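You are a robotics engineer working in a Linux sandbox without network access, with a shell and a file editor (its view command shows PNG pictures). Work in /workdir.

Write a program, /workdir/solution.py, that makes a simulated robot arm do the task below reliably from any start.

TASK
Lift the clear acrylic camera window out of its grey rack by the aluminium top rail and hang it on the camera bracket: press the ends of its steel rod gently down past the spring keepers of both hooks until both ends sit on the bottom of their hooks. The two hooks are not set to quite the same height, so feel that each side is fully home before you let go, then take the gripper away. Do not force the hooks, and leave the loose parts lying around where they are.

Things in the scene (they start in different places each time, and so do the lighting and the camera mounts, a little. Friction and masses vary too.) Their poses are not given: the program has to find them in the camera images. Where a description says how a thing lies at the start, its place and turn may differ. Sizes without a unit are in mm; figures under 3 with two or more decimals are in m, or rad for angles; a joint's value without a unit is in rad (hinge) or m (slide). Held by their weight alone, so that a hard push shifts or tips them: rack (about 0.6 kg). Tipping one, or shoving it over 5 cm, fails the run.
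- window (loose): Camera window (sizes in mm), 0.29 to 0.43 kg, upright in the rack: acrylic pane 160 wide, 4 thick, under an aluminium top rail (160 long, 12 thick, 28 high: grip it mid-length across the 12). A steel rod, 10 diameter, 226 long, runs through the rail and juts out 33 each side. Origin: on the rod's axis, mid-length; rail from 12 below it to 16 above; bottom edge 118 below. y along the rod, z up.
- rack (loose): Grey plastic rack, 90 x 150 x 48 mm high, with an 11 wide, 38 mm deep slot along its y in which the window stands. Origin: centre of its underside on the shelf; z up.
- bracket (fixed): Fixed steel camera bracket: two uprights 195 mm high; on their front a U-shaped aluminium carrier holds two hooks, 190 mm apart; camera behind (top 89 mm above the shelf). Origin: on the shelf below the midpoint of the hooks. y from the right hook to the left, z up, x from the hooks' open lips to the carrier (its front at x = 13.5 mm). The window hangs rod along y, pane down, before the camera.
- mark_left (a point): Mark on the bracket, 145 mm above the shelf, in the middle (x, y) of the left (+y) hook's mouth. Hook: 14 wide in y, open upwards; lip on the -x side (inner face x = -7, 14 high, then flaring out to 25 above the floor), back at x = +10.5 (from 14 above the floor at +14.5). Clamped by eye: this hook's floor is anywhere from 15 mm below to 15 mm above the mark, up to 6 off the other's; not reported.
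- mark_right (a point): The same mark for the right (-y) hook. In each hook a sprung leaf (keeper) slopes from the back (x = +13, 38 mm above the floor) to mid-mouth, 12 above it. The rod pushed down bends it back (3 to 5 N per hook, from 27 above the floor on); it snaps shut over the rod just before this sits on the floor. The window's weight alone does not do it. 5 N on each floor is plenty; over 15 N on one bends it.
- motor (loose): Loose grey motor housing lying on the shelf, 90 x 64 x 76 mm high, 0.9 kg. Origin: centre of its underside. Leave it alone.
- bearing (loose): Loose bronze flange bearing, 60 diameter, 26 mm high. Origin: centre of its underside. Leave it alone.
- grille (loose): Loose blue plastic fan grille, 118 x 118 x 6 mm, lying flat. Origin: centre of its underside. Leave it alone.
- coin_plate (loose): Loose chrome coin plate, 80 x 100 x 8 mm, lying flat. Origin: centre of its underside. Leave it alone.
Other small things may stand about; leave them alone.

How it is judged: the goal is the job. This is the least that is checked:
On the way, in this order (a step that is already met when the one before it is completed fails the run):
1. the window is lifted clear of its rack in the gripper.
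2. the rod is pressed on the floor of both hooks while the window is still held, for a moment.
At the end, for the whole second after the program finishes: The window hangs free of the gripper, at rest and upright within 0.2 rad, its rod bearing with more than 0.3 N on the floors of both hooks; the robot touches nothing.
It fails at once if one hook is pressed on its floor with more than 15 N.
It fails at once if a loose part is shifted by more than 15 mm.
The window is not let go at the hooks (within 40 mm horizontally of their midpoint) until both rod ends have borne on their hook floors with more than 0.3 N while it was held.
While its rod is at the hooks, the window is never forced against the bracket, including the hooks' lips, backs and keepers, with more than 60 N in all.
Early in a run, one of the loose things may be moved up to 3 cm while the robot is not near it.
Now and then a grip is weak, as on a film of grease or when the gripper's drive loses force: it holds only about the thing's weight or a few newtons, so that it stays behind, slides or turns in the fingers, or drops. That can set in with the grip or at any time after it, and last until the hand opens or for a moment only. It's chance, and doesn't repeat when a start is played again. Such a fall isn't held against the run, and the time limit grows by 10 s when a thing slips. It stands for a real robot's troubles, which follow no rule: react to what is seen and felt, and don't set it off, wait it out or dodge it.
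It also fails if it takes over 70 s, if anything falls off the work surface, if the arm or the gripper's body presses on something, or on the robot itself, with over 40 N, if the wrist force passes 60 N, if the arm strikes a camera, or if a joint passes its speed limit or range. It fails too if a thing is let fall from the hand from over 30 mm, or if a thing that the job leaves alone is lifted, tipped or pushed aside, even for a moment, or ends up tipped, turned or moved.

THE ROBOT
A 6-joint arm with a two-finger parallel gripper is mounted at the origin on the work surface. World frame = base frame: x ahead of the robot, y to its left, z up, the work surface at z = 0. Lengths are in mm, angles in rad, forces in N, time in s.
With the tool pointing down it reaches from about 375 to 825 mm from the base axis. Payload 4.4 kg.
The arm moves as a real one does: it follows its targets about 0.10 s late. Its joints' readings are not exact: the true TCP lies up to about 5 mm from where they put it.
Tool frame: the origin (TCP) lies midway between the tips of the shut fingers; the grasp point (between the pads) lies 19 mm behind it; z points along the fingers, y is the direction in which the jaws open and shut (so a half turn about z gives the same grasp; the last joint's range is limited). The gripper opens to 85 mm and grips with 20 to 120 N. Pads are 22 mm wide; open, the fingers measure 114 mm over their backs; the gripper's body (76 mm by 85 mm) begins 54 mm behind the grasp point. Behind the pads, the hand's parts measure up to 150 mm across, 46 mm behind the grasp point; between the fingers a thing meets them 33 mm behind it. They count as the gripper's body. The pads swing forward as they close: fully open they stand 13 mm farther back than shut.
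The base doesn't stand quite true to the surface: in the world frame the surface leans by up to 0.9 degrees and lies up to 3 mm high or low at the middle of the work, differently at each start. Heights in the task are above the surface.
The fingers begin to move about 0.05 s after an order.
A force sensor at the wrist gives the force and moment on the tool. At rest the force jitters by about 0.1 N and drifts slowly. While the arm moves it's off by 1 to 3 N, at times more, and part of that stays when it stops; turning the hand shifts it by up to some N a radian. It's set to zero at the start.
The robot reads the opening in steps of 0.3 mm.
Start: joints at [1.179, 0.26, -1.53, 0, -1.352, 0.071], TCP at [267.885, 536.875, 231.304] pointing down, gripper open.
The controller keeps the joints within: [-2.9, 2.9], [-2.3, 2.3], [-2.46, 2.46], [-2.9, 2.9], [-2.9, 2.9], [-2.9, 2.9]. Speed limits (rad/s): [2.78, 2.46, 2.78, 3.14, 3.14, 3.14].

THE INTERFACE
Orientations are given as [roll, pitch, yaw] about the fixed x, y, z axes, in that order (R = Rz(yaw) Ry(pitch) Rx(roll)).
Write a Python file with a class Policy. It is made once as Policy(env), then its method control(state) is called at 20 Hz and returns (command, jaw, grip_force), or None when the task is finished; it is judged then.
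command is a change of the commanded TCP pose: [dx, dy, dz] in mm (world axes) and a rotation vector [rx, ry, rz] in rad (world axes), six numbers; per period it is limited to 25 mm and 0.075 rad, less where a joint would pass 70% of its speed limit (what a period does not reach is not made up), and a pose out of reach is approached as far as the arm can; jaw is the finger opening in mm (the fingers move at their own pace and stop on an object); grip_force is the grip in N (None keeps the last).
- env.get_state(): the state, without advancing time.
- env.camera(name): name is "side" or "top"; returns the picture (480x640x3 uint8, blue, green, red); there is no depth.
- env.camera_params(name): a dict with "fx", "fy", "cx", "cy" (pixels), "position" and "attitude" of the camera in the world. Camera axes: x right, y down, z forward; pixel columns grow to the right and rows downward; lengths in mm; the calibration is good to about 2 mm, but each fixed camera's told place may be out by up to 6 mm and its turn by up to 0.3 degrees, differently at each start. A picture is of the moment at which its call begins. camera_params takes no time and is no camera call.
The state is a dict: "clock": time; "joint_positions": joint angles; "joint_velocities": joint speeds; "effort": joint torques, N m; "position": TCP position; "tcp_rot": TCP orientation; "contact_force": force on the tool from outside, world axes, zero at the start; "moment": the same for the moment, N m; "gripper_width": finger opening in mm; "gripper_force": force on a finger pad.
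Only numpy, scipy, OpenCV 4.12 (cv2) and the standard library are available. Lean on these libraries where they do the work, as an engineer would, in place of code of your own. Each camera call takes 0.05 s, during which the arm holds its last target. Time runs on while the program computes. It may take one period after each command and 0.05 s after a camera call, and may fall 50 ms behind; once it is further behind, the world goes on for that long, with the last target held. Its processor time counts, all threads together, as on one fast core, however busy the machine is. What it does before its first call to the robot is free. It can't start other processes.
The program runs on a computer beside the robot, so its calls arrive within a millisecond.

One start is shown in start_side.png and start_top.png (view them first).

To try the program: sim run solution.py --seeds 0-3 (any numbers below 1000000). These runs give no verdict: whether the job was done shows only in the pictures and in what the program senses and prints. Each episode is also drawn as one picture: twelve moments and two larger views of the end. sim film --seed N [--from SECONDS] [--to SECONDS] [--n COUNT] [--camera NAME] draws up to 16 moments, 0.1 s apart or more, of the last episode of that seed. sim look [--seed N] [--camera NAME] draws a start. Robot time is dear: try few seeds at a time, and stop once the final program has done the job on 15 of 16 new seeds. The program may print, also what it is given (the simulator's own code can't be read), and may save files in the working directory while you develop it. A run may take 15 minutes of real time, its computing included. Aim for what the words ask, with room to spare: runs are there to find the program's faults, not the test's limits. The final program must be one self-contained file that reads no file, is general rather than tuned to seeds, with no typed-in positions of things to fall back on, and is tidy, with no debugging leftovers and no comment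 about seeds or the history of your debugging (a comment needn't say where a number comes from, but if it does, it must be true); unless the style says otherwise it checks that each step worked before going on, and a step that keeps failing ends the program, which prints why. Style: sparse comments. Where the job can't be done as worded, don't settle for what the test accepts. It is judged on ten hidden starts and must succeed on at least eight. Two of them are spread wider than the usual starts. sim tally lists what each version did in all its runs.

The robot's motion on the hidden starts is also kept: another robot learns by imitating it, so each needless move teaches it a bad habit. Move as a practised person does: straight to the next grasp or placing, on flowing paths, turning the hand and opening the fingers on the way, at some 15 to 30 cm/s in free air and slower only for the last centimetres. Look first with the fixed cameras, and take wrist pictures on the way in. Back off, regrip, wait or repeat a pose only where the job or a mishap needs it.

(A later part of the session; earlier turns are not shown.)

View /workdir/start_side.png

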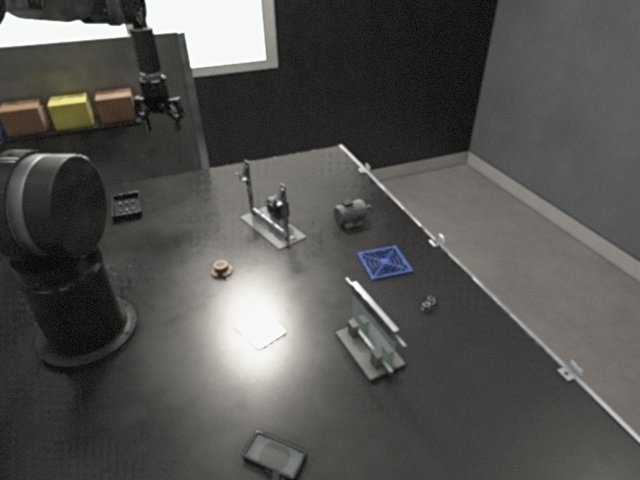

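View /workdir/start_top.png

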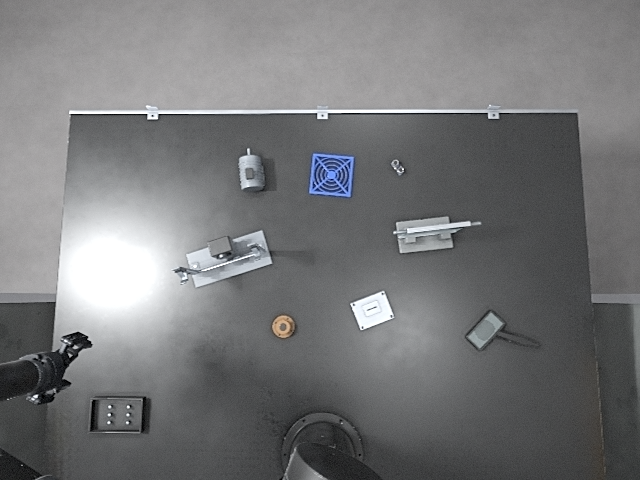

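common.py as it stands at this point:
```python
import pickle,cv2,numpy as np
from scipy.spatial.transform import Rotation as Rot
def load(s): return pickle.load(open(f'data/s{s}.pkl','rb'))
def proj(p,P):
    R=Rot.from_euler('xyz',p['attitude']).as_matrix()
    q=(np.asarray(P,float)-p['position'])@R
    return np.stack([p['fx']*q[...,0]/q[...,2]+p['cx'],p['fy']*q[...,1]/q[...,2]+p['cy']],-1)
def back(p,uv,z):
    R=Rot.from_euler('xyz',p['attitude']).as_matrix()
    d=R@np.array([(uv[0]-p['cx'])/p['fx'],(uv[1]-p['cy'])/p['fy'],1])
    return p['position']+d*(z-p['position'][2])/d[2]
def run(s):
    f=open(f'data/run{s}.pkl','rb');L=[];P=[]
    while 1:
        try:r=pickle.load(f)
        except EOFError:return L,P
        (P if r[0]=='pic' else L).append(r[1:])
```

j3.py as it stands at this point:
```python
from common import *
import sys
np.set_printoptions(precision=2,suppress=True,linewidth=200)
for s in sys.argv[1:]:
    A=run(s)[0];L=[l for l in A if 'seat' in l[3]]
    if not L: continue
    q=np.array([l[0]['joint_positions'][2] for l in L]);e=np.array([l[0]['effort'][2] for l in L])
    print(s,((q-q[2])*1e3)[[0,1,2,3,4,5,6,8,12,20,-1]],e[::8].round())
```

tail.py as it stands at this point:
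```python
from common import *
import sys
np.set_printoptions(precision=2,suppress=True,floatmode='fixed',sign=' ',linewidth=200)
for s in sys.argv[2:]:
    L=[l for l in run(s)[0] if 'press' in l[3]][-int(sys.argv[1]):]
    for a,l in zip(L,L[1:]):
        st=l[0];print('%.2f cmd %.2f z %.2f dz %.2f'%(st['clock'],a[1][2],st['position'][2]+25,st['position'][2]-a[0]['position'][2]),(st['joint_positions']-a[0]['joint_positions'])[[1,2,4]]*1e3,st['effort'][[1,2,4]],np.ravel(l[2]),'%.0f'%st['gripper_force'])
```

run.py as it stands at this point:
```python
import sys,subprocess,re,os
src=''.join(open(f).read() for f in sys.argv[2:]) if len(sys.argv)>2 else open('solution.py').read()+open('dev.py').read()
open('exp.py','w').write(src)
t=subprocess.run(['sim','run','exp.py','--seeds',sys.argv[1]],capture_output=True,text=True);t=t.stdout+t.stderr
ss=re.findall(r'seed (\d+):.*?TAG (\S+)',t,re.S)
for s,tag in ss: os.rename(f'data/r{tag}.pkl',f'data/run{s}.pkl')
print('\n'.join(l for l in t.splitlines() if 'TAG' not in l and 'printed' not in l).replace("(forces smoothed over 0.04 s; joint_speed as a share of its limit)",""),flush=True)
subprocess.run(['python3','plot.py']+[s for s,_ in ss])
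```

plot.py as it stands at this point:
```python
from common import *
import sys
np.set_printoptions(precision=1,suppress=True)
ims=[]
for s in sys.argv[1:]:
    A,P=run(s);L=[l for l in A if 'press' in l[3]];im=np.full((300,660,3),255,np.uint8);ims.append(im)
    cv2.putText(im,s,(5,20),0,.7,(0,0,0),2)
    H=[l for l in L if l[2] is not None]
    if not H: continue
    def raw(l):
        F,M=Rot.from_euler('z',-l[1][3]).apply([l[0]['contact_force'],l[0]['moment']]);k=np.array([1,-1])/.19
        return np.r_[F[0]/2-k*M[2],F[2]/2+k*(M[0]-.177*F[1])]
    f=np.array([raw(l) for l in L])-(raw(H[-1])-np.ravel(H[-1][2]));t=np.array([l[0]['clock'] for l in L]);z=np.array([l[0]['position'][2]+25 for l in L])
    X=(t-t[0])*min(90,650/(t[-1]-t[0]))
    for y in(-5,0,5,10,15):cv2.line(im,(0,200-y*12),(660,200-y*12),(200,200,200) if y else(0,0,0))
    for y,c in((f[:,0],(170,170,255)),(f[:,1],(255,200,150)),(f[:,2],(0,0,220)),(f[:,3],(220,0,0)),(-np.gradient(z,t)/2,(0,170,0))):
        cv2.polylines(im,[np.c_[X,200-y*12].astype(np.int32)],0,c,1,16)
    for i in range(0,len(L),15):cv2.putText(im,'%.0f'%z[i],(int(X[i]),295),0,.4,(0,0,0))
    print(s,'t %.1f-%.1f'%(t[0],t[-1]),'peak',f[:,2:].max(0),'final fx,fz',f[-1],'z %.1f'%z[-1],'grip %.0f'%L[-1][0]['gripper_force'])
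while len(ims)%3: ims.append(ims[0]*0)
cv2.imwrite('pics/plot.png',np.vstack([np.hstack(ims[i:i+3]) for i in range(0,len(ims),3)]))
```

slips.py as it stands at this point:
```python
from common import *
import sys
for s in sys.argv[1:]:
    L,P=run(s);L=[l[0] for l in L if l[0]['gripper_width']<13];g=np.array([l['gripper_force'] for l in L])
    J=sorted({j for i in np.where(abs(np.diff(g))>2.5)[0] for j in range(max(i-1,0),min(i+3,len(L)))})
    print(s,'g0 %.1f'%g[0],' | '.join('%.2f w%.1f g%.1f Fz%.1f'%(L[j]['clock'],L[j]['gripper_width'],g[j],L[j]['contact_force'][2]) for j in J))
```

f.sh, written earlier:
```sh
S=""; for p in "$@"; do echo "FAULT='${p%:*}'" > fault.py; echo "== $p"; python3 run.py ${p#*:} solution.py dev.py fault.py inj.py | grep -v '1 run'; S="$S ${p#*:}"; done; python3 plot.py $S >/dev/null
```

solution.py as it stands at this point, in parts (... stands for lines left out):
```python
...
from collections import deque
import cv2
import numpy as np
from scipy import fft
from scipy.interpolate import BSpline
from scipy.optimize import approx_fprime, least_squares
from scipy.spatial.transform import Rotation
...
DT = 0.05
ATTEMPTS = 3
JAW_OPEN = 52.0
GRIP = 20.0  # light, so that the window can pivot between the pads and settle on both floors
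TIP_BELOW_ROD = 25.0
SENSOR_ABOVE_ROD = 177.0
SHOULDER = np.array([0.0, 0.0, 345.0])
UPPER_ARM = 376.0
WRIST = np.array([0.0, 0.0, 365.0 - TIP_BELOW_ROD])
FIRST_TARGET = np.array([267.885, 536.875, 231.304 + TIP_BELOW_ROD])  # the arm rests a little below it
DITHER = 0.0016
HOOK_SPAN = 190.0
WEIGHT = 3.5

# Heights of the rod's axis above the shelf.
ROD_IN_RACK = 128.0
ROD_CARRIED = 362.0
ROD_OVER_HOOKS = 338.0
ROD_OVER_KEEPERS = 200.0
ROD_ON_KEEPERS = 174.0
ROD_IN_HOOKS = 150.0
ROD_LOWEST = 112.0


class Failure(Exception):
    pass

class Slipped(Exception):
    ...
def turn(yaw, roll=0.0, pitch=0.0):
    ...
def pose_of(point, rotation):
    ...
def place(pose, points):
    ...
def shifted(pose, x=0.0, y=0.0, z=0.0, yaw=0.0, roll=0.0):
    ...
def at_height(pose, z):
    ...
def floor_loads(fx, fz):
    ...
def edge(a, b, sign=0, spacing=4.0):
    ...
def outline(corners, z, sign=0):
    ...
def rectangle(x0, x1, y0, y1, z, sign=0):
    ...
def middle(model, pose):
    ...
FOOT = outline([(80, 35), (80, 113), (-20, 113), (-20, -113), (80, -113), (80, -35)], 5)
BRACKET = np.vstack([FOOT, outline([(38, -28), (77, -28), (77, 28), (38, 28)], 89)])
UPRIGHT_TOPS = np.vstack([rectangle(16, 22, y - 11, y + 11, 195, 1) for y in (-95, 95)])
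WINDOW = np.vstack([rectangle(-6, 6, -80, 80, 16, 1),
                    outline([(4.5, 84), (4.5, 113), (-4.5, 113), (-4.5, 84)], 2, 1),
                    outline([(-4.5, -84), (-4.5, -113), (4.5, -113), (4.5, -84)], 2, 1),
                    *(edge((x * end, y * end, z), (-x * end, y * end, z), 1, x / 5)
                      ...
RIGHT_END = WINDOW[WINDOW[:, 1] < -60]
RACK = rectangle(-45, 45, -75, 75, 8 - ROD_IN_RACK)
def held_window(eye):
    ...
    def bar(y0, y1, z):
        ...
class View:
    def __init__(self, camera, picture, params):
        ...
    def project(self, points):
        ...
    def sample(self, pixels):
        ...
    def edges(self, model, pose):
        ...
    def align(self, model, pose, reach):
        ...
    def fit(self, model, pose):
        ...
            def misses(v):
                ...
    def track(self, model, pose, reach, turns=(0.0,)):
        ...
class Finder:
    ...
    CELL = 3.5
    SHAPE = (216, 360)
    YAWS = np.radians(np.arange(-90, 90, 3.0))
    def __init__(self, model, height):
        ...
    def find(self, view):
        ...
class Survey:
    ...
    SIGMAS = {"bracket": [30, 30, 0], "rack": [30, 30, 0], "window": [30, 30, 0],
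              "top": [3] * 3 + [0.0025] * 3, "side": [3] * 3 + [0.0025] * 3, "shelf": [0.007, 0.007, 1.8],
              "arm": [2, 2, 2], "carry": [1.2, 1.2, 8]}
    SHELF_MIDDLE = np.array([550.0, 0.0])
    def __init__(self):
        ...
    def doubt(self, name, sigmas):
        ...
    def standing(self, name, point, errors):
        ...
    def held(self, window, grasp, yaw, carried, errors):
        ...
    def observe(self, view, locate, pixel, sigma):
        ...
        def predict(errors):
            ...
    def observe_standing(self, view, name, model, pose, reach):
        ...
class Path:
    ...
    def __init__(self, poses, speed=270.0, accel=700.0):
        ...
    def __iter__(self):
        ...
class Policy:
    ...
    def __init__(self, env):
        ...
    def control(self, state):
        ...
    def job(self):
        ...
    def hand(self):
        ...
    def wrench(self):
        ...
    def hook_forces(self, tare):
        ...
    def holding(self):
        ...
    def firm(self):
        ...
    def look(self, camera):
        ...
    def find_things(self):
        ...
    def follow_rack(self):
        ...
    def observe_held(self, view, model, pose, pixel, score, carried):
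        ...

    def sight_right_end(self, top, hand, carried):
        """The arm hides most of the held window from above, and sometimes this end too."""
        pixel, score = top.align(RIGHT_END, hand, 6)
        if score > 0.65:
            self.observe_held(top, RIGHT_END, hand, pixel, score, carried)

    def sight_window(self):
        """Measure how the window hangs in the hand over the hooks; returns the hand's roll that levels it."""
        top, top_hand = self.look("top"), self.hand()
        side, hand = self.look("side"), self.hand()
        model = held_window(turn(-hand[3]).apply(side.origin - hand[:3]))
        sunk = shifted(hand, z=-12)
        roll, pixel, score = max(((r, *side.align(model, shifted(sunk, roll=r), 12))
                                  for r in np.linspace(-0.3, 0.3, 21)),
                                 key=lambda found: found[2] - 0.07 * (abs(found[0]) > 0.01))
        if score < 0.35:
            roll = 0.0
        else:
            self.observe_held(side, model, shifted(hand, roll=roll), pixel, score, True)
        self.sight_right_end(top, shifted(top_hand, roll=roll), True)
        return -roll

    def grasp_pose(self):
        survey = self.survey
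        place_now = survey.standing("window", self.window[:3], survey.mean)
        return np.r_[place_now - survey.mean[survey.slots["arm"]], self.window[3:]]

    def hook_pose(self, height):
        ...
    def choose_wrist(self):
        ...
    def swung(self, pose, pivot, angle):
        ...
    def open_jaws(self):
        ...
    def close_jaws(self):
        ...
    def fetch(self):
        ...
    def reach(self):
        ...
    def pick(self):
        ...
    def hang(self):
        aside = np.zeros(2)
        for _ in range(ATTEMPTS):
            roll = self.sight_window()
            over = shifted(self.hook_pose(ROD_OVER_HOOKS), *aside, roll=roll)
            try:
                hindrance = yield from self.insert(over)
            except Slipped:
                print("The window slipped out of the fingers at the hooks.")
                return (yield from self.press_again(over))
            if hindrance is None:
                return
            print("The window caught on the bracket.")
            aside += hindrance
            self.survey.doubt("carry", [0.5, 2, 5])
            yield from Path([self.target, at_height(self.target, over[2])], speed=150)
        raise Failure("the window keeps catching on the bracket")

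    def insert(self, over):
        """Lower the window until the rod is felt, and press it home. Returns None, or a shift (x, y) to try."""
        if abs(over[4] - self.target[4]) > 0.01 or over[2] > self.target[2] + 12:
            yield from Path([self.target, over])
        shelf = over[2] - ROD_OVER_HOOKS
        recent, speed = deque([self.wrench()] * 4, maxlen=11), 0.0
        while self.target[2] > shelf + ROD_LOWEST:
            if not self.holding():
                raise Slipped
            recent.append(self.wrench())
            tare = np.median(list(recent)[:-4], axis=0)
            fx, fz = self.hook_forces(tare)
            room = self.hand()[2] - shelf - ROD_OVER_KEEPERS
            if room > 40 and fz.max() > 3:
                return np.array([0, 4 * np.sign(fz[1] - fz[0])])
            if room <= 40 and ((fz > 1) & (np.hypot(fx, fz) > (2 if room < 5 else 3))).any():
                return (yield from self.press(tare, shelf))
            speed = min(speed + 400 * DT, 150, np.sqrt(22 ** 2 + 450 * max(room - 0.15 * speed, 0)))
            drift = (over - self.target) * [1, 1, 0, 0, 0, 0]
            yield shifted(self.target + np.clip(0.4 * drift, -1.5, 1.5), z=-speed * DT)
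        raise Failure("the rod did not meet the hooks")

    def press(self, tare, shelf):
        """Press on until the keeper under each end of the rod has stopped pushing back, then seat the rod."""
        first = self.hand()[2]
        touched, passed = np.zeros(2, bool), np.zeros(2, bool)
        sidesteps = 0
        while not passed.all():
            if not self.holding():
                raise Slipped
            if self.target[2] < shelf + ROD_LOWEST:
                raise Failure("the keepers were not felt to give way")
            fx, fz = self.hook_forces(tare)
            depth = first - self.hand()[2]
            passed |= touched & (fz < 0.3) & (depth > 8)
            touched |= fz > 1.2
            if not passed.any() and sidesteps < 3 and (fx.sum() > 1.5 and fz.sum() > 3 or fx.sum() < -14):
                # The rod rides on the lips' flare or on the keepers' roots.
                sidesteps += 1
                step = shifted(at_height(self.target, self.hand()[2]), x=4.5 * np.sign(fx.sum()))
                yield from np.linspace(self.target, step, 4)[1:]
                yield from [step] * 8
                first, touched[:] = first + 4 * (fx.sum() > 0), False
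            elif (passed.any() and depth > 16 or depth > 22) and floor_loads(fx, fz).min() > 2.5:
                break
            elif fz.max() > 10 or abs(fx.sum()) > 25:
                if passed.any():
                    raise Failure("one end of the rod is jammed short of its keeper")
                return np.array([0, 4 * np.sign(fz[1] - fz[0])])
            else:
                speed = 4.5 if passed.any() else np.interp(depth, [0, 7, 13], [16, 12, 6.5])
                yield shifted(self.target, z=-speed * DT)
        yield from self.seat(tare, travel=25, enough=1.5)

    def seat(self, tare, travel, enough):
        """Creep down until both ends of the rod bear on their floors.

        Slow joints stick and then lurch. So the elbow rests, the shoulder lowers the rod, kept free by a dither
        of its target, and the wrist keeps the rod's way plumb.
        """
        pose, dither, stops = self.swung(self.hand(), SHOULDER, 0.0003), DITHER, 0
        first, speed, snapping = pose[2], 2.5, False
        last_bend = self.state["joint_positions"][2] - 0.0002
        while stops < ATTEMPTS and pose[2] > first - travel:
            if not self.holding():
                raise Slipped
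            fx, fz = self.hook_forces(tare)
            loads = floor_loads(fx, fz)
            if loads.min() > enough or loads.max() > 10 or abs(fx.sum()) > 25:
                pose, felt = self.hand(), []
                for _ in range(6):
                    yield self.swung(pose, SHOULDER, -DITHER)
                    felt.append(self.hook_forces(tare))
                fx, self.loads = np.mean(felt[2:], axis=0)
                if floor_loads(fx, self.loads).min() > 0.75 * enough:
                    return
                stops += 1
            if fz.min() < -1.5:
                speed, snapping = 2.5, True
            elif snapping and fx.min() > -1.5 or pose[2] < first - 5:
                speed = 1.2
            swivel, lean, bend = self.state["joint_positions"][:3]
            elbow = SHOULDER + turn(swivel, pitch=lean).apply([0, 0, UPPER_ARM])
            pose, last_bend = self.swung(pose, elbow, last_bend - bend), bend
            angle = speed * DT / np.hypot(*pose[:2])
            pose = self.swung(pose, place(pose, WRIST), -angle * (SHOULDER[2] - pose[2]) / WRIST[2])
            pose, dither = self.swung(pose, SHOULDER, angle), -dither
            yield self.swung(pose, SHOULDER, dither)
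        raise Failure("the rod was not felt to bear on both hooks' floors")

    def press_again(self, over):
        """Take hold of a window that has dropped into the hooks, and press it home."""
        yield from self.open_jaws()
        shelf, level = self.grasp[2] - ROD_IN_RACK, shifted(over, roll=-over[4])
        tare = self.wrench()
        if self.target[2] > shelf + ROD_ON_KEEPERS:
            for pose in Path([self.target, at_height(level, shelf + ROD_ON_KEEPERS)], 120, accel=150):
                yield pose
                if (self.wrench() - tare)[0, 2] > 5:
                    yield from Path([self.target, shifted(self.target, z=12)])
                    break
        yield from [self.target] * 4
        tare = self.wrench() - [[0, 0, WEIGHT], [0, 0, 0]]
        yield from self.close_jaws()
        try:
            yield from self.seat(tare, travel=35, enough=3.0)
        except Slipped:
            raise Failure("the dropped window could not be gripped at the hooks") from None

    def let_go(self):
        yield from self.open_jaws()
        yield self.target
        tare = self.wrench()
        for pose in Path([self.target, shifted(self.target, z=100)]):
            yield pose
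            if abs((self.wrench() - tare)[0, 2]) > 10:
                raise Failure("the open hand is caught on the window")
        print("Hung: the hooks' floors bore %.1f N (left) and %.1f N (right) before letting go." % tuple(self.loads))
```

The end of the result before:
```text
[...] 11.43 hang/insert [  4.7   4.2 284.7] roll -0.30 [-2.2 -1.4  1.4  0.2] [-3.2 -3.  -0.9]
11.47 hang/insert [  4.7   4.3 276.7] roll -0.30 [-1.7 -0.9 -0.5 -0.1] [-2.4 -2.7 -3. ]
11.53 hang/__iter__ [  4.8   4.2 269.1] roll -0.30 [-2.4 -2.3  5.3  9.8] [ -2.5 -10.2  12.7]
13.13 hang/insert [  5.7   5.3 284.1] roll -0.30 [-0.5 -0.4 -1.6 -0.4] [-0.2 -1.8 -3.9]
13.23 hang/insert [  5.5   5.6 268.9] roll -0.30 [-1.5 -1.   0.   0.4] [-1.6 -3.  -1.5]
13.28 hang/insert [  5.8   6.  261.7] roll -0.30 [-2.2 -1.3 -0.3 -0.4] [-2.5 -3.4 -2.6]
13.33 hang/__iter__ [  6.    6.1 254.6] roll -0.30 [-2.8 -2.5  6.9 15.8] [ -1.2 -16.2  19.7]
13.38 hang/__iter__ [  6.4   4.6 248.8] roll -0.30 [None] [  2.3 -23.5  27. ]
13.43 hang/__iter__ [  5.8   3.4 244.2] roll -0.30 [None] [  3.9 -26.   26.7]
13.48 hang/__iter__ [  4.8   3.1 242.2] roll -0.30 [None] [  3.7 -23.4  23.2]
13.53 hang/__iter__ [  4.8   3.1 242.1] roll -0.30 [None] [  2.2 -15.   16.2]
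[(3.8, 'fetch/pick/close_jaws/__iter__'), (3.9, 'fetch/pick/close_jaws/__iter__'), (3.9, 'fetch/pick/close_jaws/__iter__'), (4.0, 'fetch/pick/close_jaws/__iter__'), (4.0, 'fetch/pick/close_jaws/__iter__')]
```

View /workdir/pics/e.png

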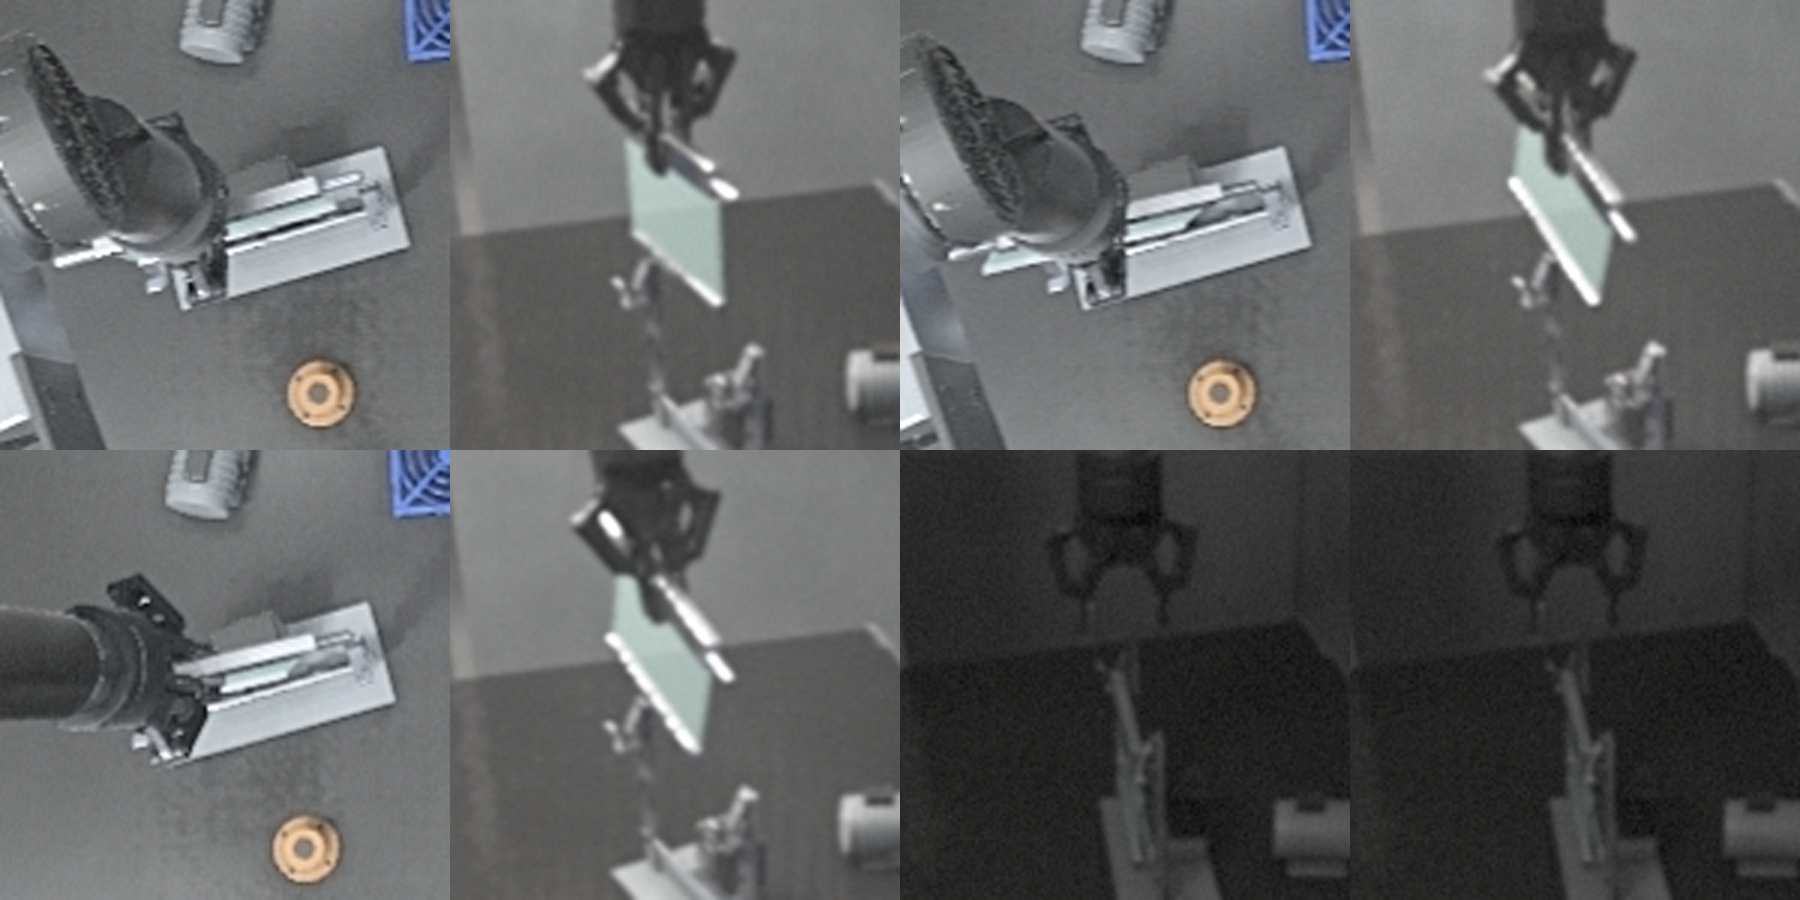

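```bash
cd /workdir; cat > noise.py <<'E'
from common import *
import sys
for s in sys.argv[1:]:
    L=[l for l in run(s)[0] if l[3]=='hang/insert' and l[2] is not None];f=np.array([np.ravel(l[2]) for l in L]);z=np.array([l[0]['position'][2]+25 for l in L]);a=f[z>235];b=f[z<235][:-3]
    print(s,'high: dfx %.2f sumfz %.2f fz %.2f'%(abs(a[:,0]-a[:,1]).max(),a[:,2:].sum(1).max(),a[:,2:].max()),'low: fz %.2f hyp %.2f'%(b[:,2:].max(),np.hypot(b[:,:2],b[:,2:]).max()))
E
python3 noise.py 1 4 5 6 7 9 11 13 15 16 28
python3 - <<'E'
t=open('solution.py').read()
def R(a,b):
    global t
    assert t.count(a)==1,a
    t=t.replace(a,b)
R("81, -111)","81, -109)");t=t.replace("-106)","-104)")
a=t.index("    def sight_window");z=t.index("    def grasp_pose")
t=t[:a]+'''    def sight_window(self, sunk):
        """Measure where the window hangs, about this far below its place in the hand; returns its roll there."""
        top, top_hand = self.look("top"), self.hand()
        side, hand = self.look("side"), self.hand()
        model = held_window(turn(-hand[3]).apply(side.origin - hand[:3]))

        def best(rolls):
            return max(((roll, *side.align(model, shifted(hand, z=-sunk, roll=roll), 12)) for roll in rolls),
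                       key=lambda found: found[2])

        square = best([0.0])
        turned = best(best(np.linspace(-0.56, 0.56, 15))[0] + np.linspace(-0.04, 0.04, 5))
        roll, pixel, score = turned if turned[2] > max(square[2] + 0.07, 0.35) else square
        if score > 0.35:
            self.observe_held(side, model, shifted(hand, roll=roll), pixel, score, True)
        self.sight_right_end(top, shifted(top_hand, roll=roll), True)
        return roll

'''+t[z:]
R('''        aside = np.zeros(2)
''','''        aside = 0.0
''')
R("roll = self.sight_window()","roll = self.sight_window(sunk=12)")
R("*aside, roll=roll)","y=aside, roll=-roll)")
R('''            yield from Path([self.target, at_height(self.target, over[2])], speed=150)''','''            yield at_height(self.target, self.hand()[2])
            yield from Path([self.target, at_height(self.target, over[2])], speed=150)''')
R("or a shift (x, y) to try","or a shift along the rod to try")
R('''            if room > 40 and fz.max() > 3:
                return np.array([0, 4 * np.sign(fz[1] - fz[0])])
''','''            if room > 40 and abs(fx[0] - fx[1]) > 1.3:
                return 5 * np.sign(abs(fx[1]) - abs(fx[0]))
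            if room > 40 and fz.max() > 3.5:
                return 5 * np.sign(fz[1] - fz[0])
''')
R("                return np.array([0, 4 * np.sign(fz[1] - fz[0])])","                return 5 * np.sign(fz[1] - fz[0])")
R("speed + 400 * DT, 150,","speed + 400 * DT, 125,")
a=t.index("    def press_again");z=t.index("    def let_go")
t=t[:a]+'''    def press_again(self, over):
        """Take hold of a window that has dropped into the hooks, and press harder than a keeper can resist."""
        yield from self.open_jaws()
        above = at_height(shifted(over, roll=-over[4]), self.grasp[2] - ROD_IN_RACK + ROD_OVER_KEEPERS)
        yield from Path([self.target, above], speed=150)
        self.survey.doubt("carry", [3, 3, 30])
        self.sight_window(sunk=38)
        sunk = np.clip(-self.survey.mean[self.survey.slots["carry"]][2], 20, 65)
        yield from Path([self.target, shifted(above, z=6 - sunk)], speed=100)
        yield from [self.target] * 5
        tare = self.wrench() - [[0, 0, WEIGHT], [0, 0, 0]]
        yield from self.close_jaws()
        try:
            yield from self.seat(tare, travel=35, enough=5.5)
        except Slipped:
            raise Failure("the dropped window could not be gripped at the hooks") from None

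'''+t[z:]
R("ROD_ON_KEEPERS = 174.0\n","")
R("> 0.75 * enough","> enough - 0.4")
R("loads.max() > 10 or","loads.max() > 11 or")
open('solution.py','w').write(t)
E
bash f.sh drop:8 drop:14 y:10
```

View /workdir/pics/plot.png

```text
1 high: dfx 0.40 sumfz 1.46 fz 1.16 low: fz 1.11 hyp 1.13
4 high: dfx 0.28 sumfz 1.88 fz 1.62 low: fz 1.69 hyp 1.75
5 high: dfx 0.21 sumfz 2.62 fz 1.87 low: fz 0.67 hyp 0.97
6 high: dfx 0.25 sumfz 2.06 fz 1.46 low: fz 0.77 hyp 0.91
7 high: dfx 0.20 sumfz 0.80 fz 0.82 low: fz 0.92 hyp 2.08
9 high: dfx 0.39 sumfz 1.78 fz 1.77 low: fz 0.67 hyp 1.20
11 high: dfx 0.22 sumfz 1.44 fz 1.06 low: fz 1.15 hyp 1.15
13 high: dfx 0.25 sumfz 0.99 fz 1.27 low: fz 0.77 hyp 1.27
15 high: dfx 0.28 sumfz 2.24 fz 1.90 low: fz 0.84 hyp 1.11
16 high: dfx 0.18 sumfz 1.16 fz 1.22 low: fz 1.32 hyp 1.35
28 high: dfx 0.28 sumfz 1.15 fz 1.73 low: fz 1.13 hyp 1.71
== drop:8
seed 8: ran (24.27 s, 0.33 s of it while the program computed)
  peaks : {'wrist_N': 19.45, 'joint_speed': 0.23}
    The window slipped out of the fingers at the hooks.
     | side1 0.52 r-0.00 [-0.5 -0.1 -1.4] | side1 0.37 r0.00 [ 2.3  0.1 36.1]
    Hung: the hooks' floors bore 8.9 N (left) and 9.0 N (right) before letting go.
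    after: spread [0.  0.4 0. ] score 0.44
seed 8 drawn, picture: /workdir/pics/film_108_8.png
8 t 9.9-21.3 peak [11.9 12.9] final fx,fz [-1. -1.  9.  9.] z 154.5 grip 37
== drop:14
seed 14: ran (22.9 s, 0.35 s of it while the program computed)
  peaks : {'wrist_N': 51.02, 'joint_speed': 0.35}
    The window slipped out of the fingers at the hooks.
     | top0 0.76 r0.00 [-1.7 -0.1  0.1] | side1 0.68 r0.00 [ 0.3 -0.3 -1.2] | side1 0.53 r-0.00 [ 1.1 -0.5 32.4]
    Hung: the hooks' floors bore 25.7 N (left) and 28.6 N (right) before letting go.
    after: spread [0.  0.2 0. ] score 0.67
seed 14 drawn, picture: /workdir/pics/film_109_14.png
14 t 7.8-19.9 peak [26.8 30. ] final fx,fz [-0.3 -0.2 25.6 28.6] z 157.0 grip 34
== y:10
seed 10: ran (18.9 s, 0.35 s of it while the program computed)
  peaks : {'wrist_N': 9.57, 'joint_speed': 0.22}
    The window caught on the bracket.
     | top0 0.80 r-0.00 [ 1.9 -1.9 -0. ] | side1 0.76 r0.00 [-0.9  0.4 -0.9] | side1 0.76 r0.00 [ 0.1 -0.2 -0.5]
    Hung: the hooks' floors bore 7.1 N (left) and 3.2 N (right) before letting go.
    after: spread [0. 0. 0.] score 0.68
seed 10 drawn, picture: /workdir/pics/film_110_10.png
10 t 11.7-15.9 peak [7.2 3.3] final fx,fz [0.9 0.3 7.1 3.2] z 160.1 grip 22
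```

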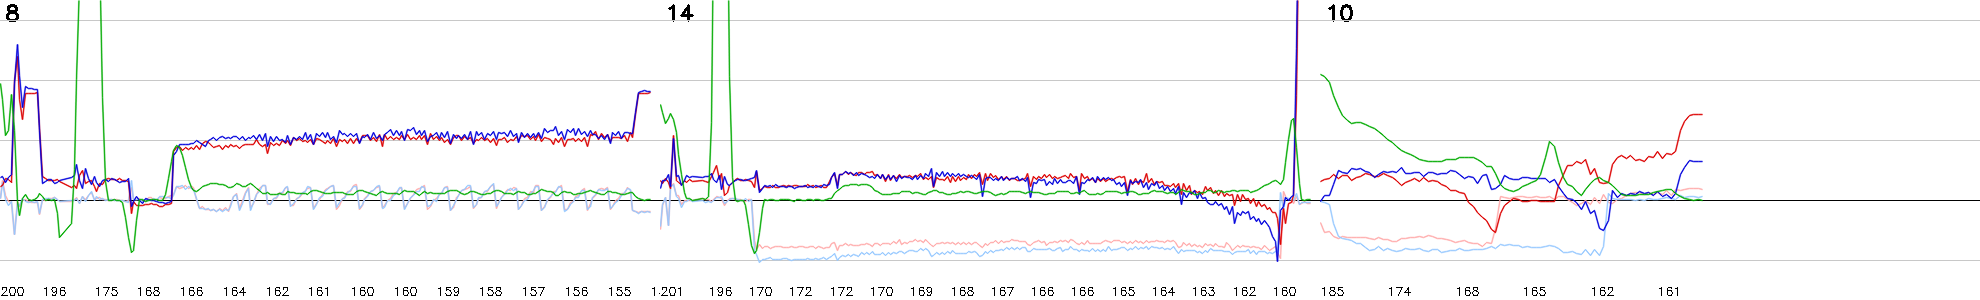

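```bash
cd /workdir; python3 j3.py 14 8 10; python3 tail.py 20 14 | cut -c1-140; python3 - <<'E'
from common import *
np.set_printoptions(precision=1,suppress=True)
for l in [l for l in run('8')[0] if 'press' in l[3]][:90:3]: s=l[0];print('%.2f'%s['clock'],l[3][16:],'z %.1f w %.1f g %.1f'%(s['position'][2]+25,s['gripper_width'],s['gripper_force']),s['contact_force'])
E
```

```text
14 [ 0.02  0.    0.   -0.02  0.   -0.01 -0.02 -0.   -0.01 -0.02  0.42] [41. 30. 30. 30. 30. 30. 30. 30. 30. 30. 30. 30. 30. 30. 30. 30. 30. 30. 30. 30. 30. 30. 30. 30. 30. 31.]
8 [-0.03 -0.01  0.    0.   -0.02 -0.01  0.01 -0.   -0.    0.09  0.12] [40. 37. 38. 39. 39. 38. 39. 39. 39. 39. 39. 39. 39. 39. 39. 39. 39. 38. 39. 39. 38. 38. 39.]
10 [ 0.   -0.    0.    0.01 -0.01  0.   -0.01  0.06  0.05  0.07  0.1 ] [10. 12. 13. 15.]
19.05 cmd 156.02 z 160.93 dz -0.13 [ 0.22 -0.02 -0.01] [-22.93  29.97   9.66] [-4.09 -4.29 -0.57 -2.03] 26
19.10 cmd 157.62 z 160.84 dz -0.09 [ 0.17 -0.00  0.01] [-14.83  29.97   9.79] [-3.81 -4.32 -0.36 -1.74] 26
19.15 cmd 155.76 z 160.69 dz -0.15 [ 0.27 -0.01 -0.00] [-23.27  29.95   9.97] [-4.05 -4.43 -0.83 -2.08] 26
19.20 cmd 157.37 z 160.58 dz -0.11 [ 0.21  0.01 -0.01] [-15.49  29.88  10.13] [-4.18 -4.34 -0.62 -2.29] 26
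19.25 cmd 155.51 z 160.41 dz -0.17 [ 0.30 -0.02  0.00] [-24.15  29.89  10.40] [-4.02 -4.50 -1.05 -3.00] 25
19.30 cmd 157.11 z 160.27 dz -0.13 [ 0.25  0.00 -0.01] [-16.46  29.85  10.52] [-3.91 -4.32 -1.01 -3.50] 25
19.35 cmd 155.25 z 160.09 dz -0.19 [ 0.32 -0.03 -0.01] [-25.46  29.73  10.76] [-4.39 -4.41 -1.58 -5.10] 25
19.40 cmd 156.85 z 159.97 dz -0.12 [ 0.25  0.06  1.87] [-17.31  29.80   7.08] [-4.90  0.60 -3.73 -0.89] 26
19.45 cmd 155.02 z 159.82 dz -0.15 [ 0.29  0.05  1.27] [-19.16  30.00   6.52] [ 0.73 -0.79 -0.75 -0.51] 26
19.50 cmd 156.72 z 159.63 dz -0.20 [ 0.38  0.02  0.69] [-5.04 30.17  6.03] [ 0.26  0.20 -1.93  0.20] 26
19.55 cmd 154.86 z 159.21 dz -0.42 [ 0.77  0.00  0.10] [-12.22  30.48   6.17] [ 0.04  0.11 -0.29 -0.01] 26
19.60 cmd 156.54 z 158.62 dz -0.59 [ 1.08 -0.00 -0.00] [-5.77 30.71  6.28] [ 0.06  0.00 -0.19  0.26] 26
19.65 cmd 154.74 z 157.87 dz -0.74 [ 1.37  0.00 -0.00] [-18.40  30.92   6.45] [-0.26 -0.05  0.34  0.42] 26
19.70 cmd 156.42 z 157.25 dz -0.62 [ 1.28  0.15 -0.00] [-13.83  31.01   6.46] [  0.26   0.55   8.71  12.59] 29
19.75 cmd 158.12 z 157.00 dz -0.25 [ 0.67  0.22 -0.05] [-33.18  30.91   6.49] [-0.39 -0.37 26.76 29.98] 34
19.80 cmd 158.12 z 156.98 dz -0.02 [ 0.03 -0.01  0.01] [-51.69  30.69   6.42] [-0.27 -0.24 25.68 28.60] 34
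19.85 cmd 158.12 z 157.00 dz 0.01 [-0.02  0.01 -0.02] [-49.74  30.86   6.31] [-0.16 -0.24 25.70 28.58] 34
19.90 cmd 158.12 z 156.99 dz -0.01 [ 0.01 -0.00  0.01] [-47.26  30.80   6.37] [-0.28 -0.18 25.71 28.57] 34
19.95 cmd 158.12 z 156.99 dz -0.00 [ 0.01  0.00  0.00] [-46.17  30.83   6.32] [-0.26 -0.18 25.63 28.64] 34
9.93 s z 199.7 w 14.4 g 0.0 [ 2.1 -0.3 -0.2]
10.07 s z 197.6 w 14.4 g 0.0 [ 1.3 -0.5  0.4]
10.22 s z 195.7 w 1.3 g 20.3 [ 0.7 -5.8 21.7]
10.38 s z 195.9 w 0.3 g 17.5 [ 1.3 -3.9 15.2]
10.53 /open_jaws z 195.9 w 0.3 g 17.4 [ 1.  -4.  14.9]
10.68 /open_jaws z 195.7 w 13.7 g 0.0 [ 1.9 -1.   0.2]
10.82 /__iter__ z 195.8 w 36.1 g 0.0 [ 2.1 -0.7  0.1]
10.97 /__iter__ z 196.0 w 51.9 g 0.0 [ 1.7 -0.7 -0.1]
11.28 /__iter__ z 198.1 w 52.1 g 0.0 [2.5 0.4 0.7]
11.43 /__iter__ z 190.9 w 52.1 g 0.0 [2.  0.  0.8]
11.57 /__iter__ z 175.2 w 52.1 g 0.0 [ 2.  -0.2 -0.1]
11.72  z 166.6 w 52.1 g 0.0 [ 2.1 -0.5 -0.2]
11.88 /close_jaws/close_jaws z 166.3 w 52.1 g 0.0 [ 1.9 -0.6  0.3]
12.03 /close_jaws/close_jaws z 166.3 w 38.7 g 0.0 [ 1.9 -0.8  0. ]
12.18 /close_jaws/close_jaws z 166.6 w 16.3 g 0.0 [ 1.7 -0.6  0.1]
12.32 /seat z 167.8 w 11.6 g 25.6 [ 2.  -0.5 -3.4]
12.47 /seat z 167.8 w 11.6 g 25.4 [ 1.9 -0.8 -3.5]
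12.62 /seat z 167.8 w 11.6 g 25.4 [ 2.1 -0.6 -3.6]
12.78 /seat z 167.8 w 11.6 g 25.4 [ 2.3 -0.7 -4. ]
12.93 /seat z 167.4 w 11.6 g 25.4 [ 2.4 -0.5 -3.5]
13.07 /seat z 166.2 w 11.6 g 27.6 [ 4.1 -0.5  5.8]
13.22 /seat z 165.2 w 11.6 g 28.6 [ 4.1 -0.3  5.7]
13.38 /seat z 164.9 w 11.6 g 28.9 [ 2.  -1.3  6.3]
13.53 /seat z 164.6 w 11.6 g 29.3 [ 0.3 -0.9  6.1]
13.68 /seat z 164.2 w 11.6 g 29.7 [ 0.5 -0.   6.4]
13.82 /seat z 163.8 w 11.6 g 30.1 [ 0.2 -0.1  6.3]
13.97 /seat z 163.5 w 11.6 g 30.5 [1.1 0.1 6.5]
14.12 /seat z 163.1 w 11.6 g 30.9 [ 0.3 -1.2  6.2]
14.28 /seat z 162.8 w 11.6 g 31.3 [ 4.  -0.   6.6]
14.43 /seat z 162.4 w 11.6 g 31.8 [ 2.9 -0.3  6.9]
```

```bash
cd /workdir; python3 - <<'E'
t=open('solution.py').read()
def R(a,b):
    global t
    assert t.count(a)==1,a
    t=t.replace(a,b)
R('''            angle = speed * DT / np.hypot(*pose[:2])
''','''            radius, hand_z = np.hypot(*pose[:2]), self.hand()[2]
            if last_z - hand_z > (speed + 2.5) * DT:  # a lurch is starting: take the target's lead away
                pose = self.swung(pose, SHOULDER, min(pose[2] - hand_z, 0) / radius)
            angle, last_z = speed * DT / radius, hand_z
''')
R('''        last_bend = self.state["joint_positions"][2] - 0.0002''','''        last_z, last_bend = first, self.state["joint_positions"][2] - 0.0002''')
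R("touched, passed = np.zeros(2, bool), np","touches, passed = np.zeros(2, int), np")
R("passed |= touched &","passed |= (touches > 3) &");R("touched |= fz > 1.2","touches += fz > 0.9");R("first, touched[:] = first + 4 * (fx.sum() > 0), False","first, touches[:] = first + 4 * (fx.sum() > 0), 0")
open('solution.py','w').write(t)
E
bash f.sh drop:14; python3 run.py 300-307 | grep -v drawn; python3 plot.py 14 $(seq 300 307) >/dev/null; python3 slips.py $(seq 300 307) | cut -c1-250
```

View /workdir/pics/plot.png

```text
== drop:14
seed 14: ran (25.07 s, 0.38 s of it while the program computed)
  peaks : {'wrist_N': 13.2, 'joint_speed': 0.35}
    The window slipped out of the fingers at the hooks.
     | top0 0.75 r0.00 [-1.7 -0.1  0.1] | side1 0.68 r0.00 [ 0.3 -0.3 -1.2] | side1 0.53 r-0.00 [ 1.1 -0.5 32.4]
    Hung: the hooks' floors bore 5.8 N (left) and 8.3 N (right) before letting go.
    after: spread [0. 0. 0.] score 0.67
seed 14 drawn, picture: /workdir/pics/film_111_14.png
14 t 7.9-22.1 peak [6.  8.3] final fx,fz [0.4 0.  5.8 8.2] z 157.3 grip 28
seed 300: ran (16.35 s, 0.35 s of it while the program computed)
  peaks : {'wrist_N': 9.68, 'joint_speed': 0.31}
     | top0 0.75 r0.00 [-0.5 -0.6 -0. ] | side1 0.74 r0.00 [-0.1 -0.  -2.8]
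    Hung: the hooks' floors bore 2.8 N (left) and 7.7 N (right) before letting go.
    after: spread [0.2 0.2 0. ] score 0.68
seed 301: ran (16.61 s, 0.31 s of it while the program computed)
  peaks : {'wrist_N': 8.87, 'joint_speed': 0.31}
     | top0 0.77 r0.00 [ 1.2  2.6 -0.3] | side1 0.67 r-0.00 [-1.4 -1.2 -3.8]
    Hung: the hooks' floors bore 3.8 N (left) and 8.3 N (right) before letting go.
    after: spread [0. 0. 0.] score 0.54
seed 302: ran (16.65 s, 0.3 s of it while the program computed)
  peaks : {'wrist_N': 9.74, 'joint_speed': 0.21}
     | top0 0.76 r-0.00 [-2.4  0.2 -0. ] | side1 0.61 r-0.00 [-1.3  0.2 -1.5]
    Hung: the hooks' floors bore 8.3 N (left) and 3.5 N (right) before letting go.
    after: spread [0.  0.2 0. ] score 0.45
seed 303: ran (20.82 s, 0.37 s of it while the program computed)
  peaks : {'wrist_N': 11.19, 'joint_speed': 0.22}
    The window caught on the bracket.
     | top0 0.79 r-0.00 [-2.1 -1.2  0.1] | side1 0.46 r-0.42 [1.3 0.4 3. ] | side1 0.43 r0.42 [  1.8  -1.9 -10.7]
    Hung: the hooks' floors bore 7.5 N (left) and 3.1 N (right) before letting go.
    after: spread [10.  9.  0.] score 0.34
seed 304: ran (18.78 s, 0.33 s of it while the program computed)
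  peaks : {'wrist_N': 6.82, 'joint_speed': 0.25}
     | side1 0.79 r-0.00 [-2.  -0.6 -3.5]
    Hung: the hooks' floors bore 6.4 N (left) and 2.5 N (right) before letting go.
    after: spread [0.  0.2 0. ] score 0.61
seed 305: ran (17.11 s, 0.31 s of it while the program computed)
  peaks : {'wrist_N': 11.05, 'joint_speed': 0.34}
     | top0 0.81 r0.00 [-0.9 -0.7  0. ] | side1 0.62 r-0.00 [-0.7 -0.5 -2.3]
    Hung: the hooks' floors bore 8.3 N (left) and 3.4 N (right) before letting go.
    after: spread [0. 0. 0.] score 0.47
seed 306: ran (16.36 s, 0.26 s of it while the program computed)
  peaks : {'wrist_N': 11.28, 'joint_speed': 0.25}
     | top0 0.74 r-0.00 [-0.3  0.5 -0.1] | side1 0.73 r-0.00 [ 0.7  0.1 -3. ] | top1 0.74 r-0.00 [0.8 0.1 0.2]
    Hung: the hooks' floors bore 4.8 N (left) and 3.6 N (right) before letting go.
    after: spread [0.  0.2 0. ] score 0.45
seed 307: ran (17.15 s, 0.2 s of it while the program computed)
  peaks : {'wrist_N': 10.07, 'joint_speed': 0.31}
     | side1 0.54 r0.00 [-2.5 -0.6 -1.9]
    Hung: the hooks' floors bore 4.5 N (left) and 8.1 N (right) before letting go.
    after: spread [0. 0. 0.] score 0.61
8 run
300 t 9.1-13.4 peak [2.8 7.8] final fx,fz [0.2 0.4 2.8 7.8] z 145.9 grip 26
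301 t 9.4-13.7 peak [3.8 8.3] final fx,fz [-0.1 -0.3  3.7  8.3] z 156.3 grip 22
302 t 9.3-13.7 peak [8.5 3.6] final fx,fz [0.3 0.3 8.4 3.5] z 147.8 grip 23
303 t 13.0-17.9 peak [7.5 3.4] final fx,fz [0.6 0.1 7.5 3.1] z 158.5 grip 22
304 t 11.5-15.8 peak [6.4 2.8] final fx,fz [ 2.  -0.1  6.4  2.5] z 151.0 grip 21
305 t 9.6-14.2 peak [8.4 3.5] final fx,fz [0.6 0.4 8.3 3.5] z 137.4 grip 24
306 t 8.8-13.4 peak [4.8 3.7] final fx,fz [0.6 0.2 4.7 3.7] z 148.0 grip 27
307 t 9.6-14.2 peak [4.6 8.3] final fx,fz [-0.2  0.3  4.5  8.2] z 161.8 grip 23
300 g0 25.8 
301 g0 21.3 
302 g0 20.4 
303 g0 21.5 
304 g0 20.9 
305 g0 19.8 
306 g0 24.6 3.34 w11.6 g24.6 Fz5.1 | 3.39 w11.6 g24.1 Fz1.8 | 3.44 w11.9 g20.4 Fz-2.1 | 3.49 w11.9 g10.4 Fz-1.4 | 3.54 w11.9 g10.1 Fz-1.4 | 3.59 w11.6 g25.4 Fz-6.1 | 3.64 w11.6 g25.4 Fz-7.0
307 g0 19.6
```

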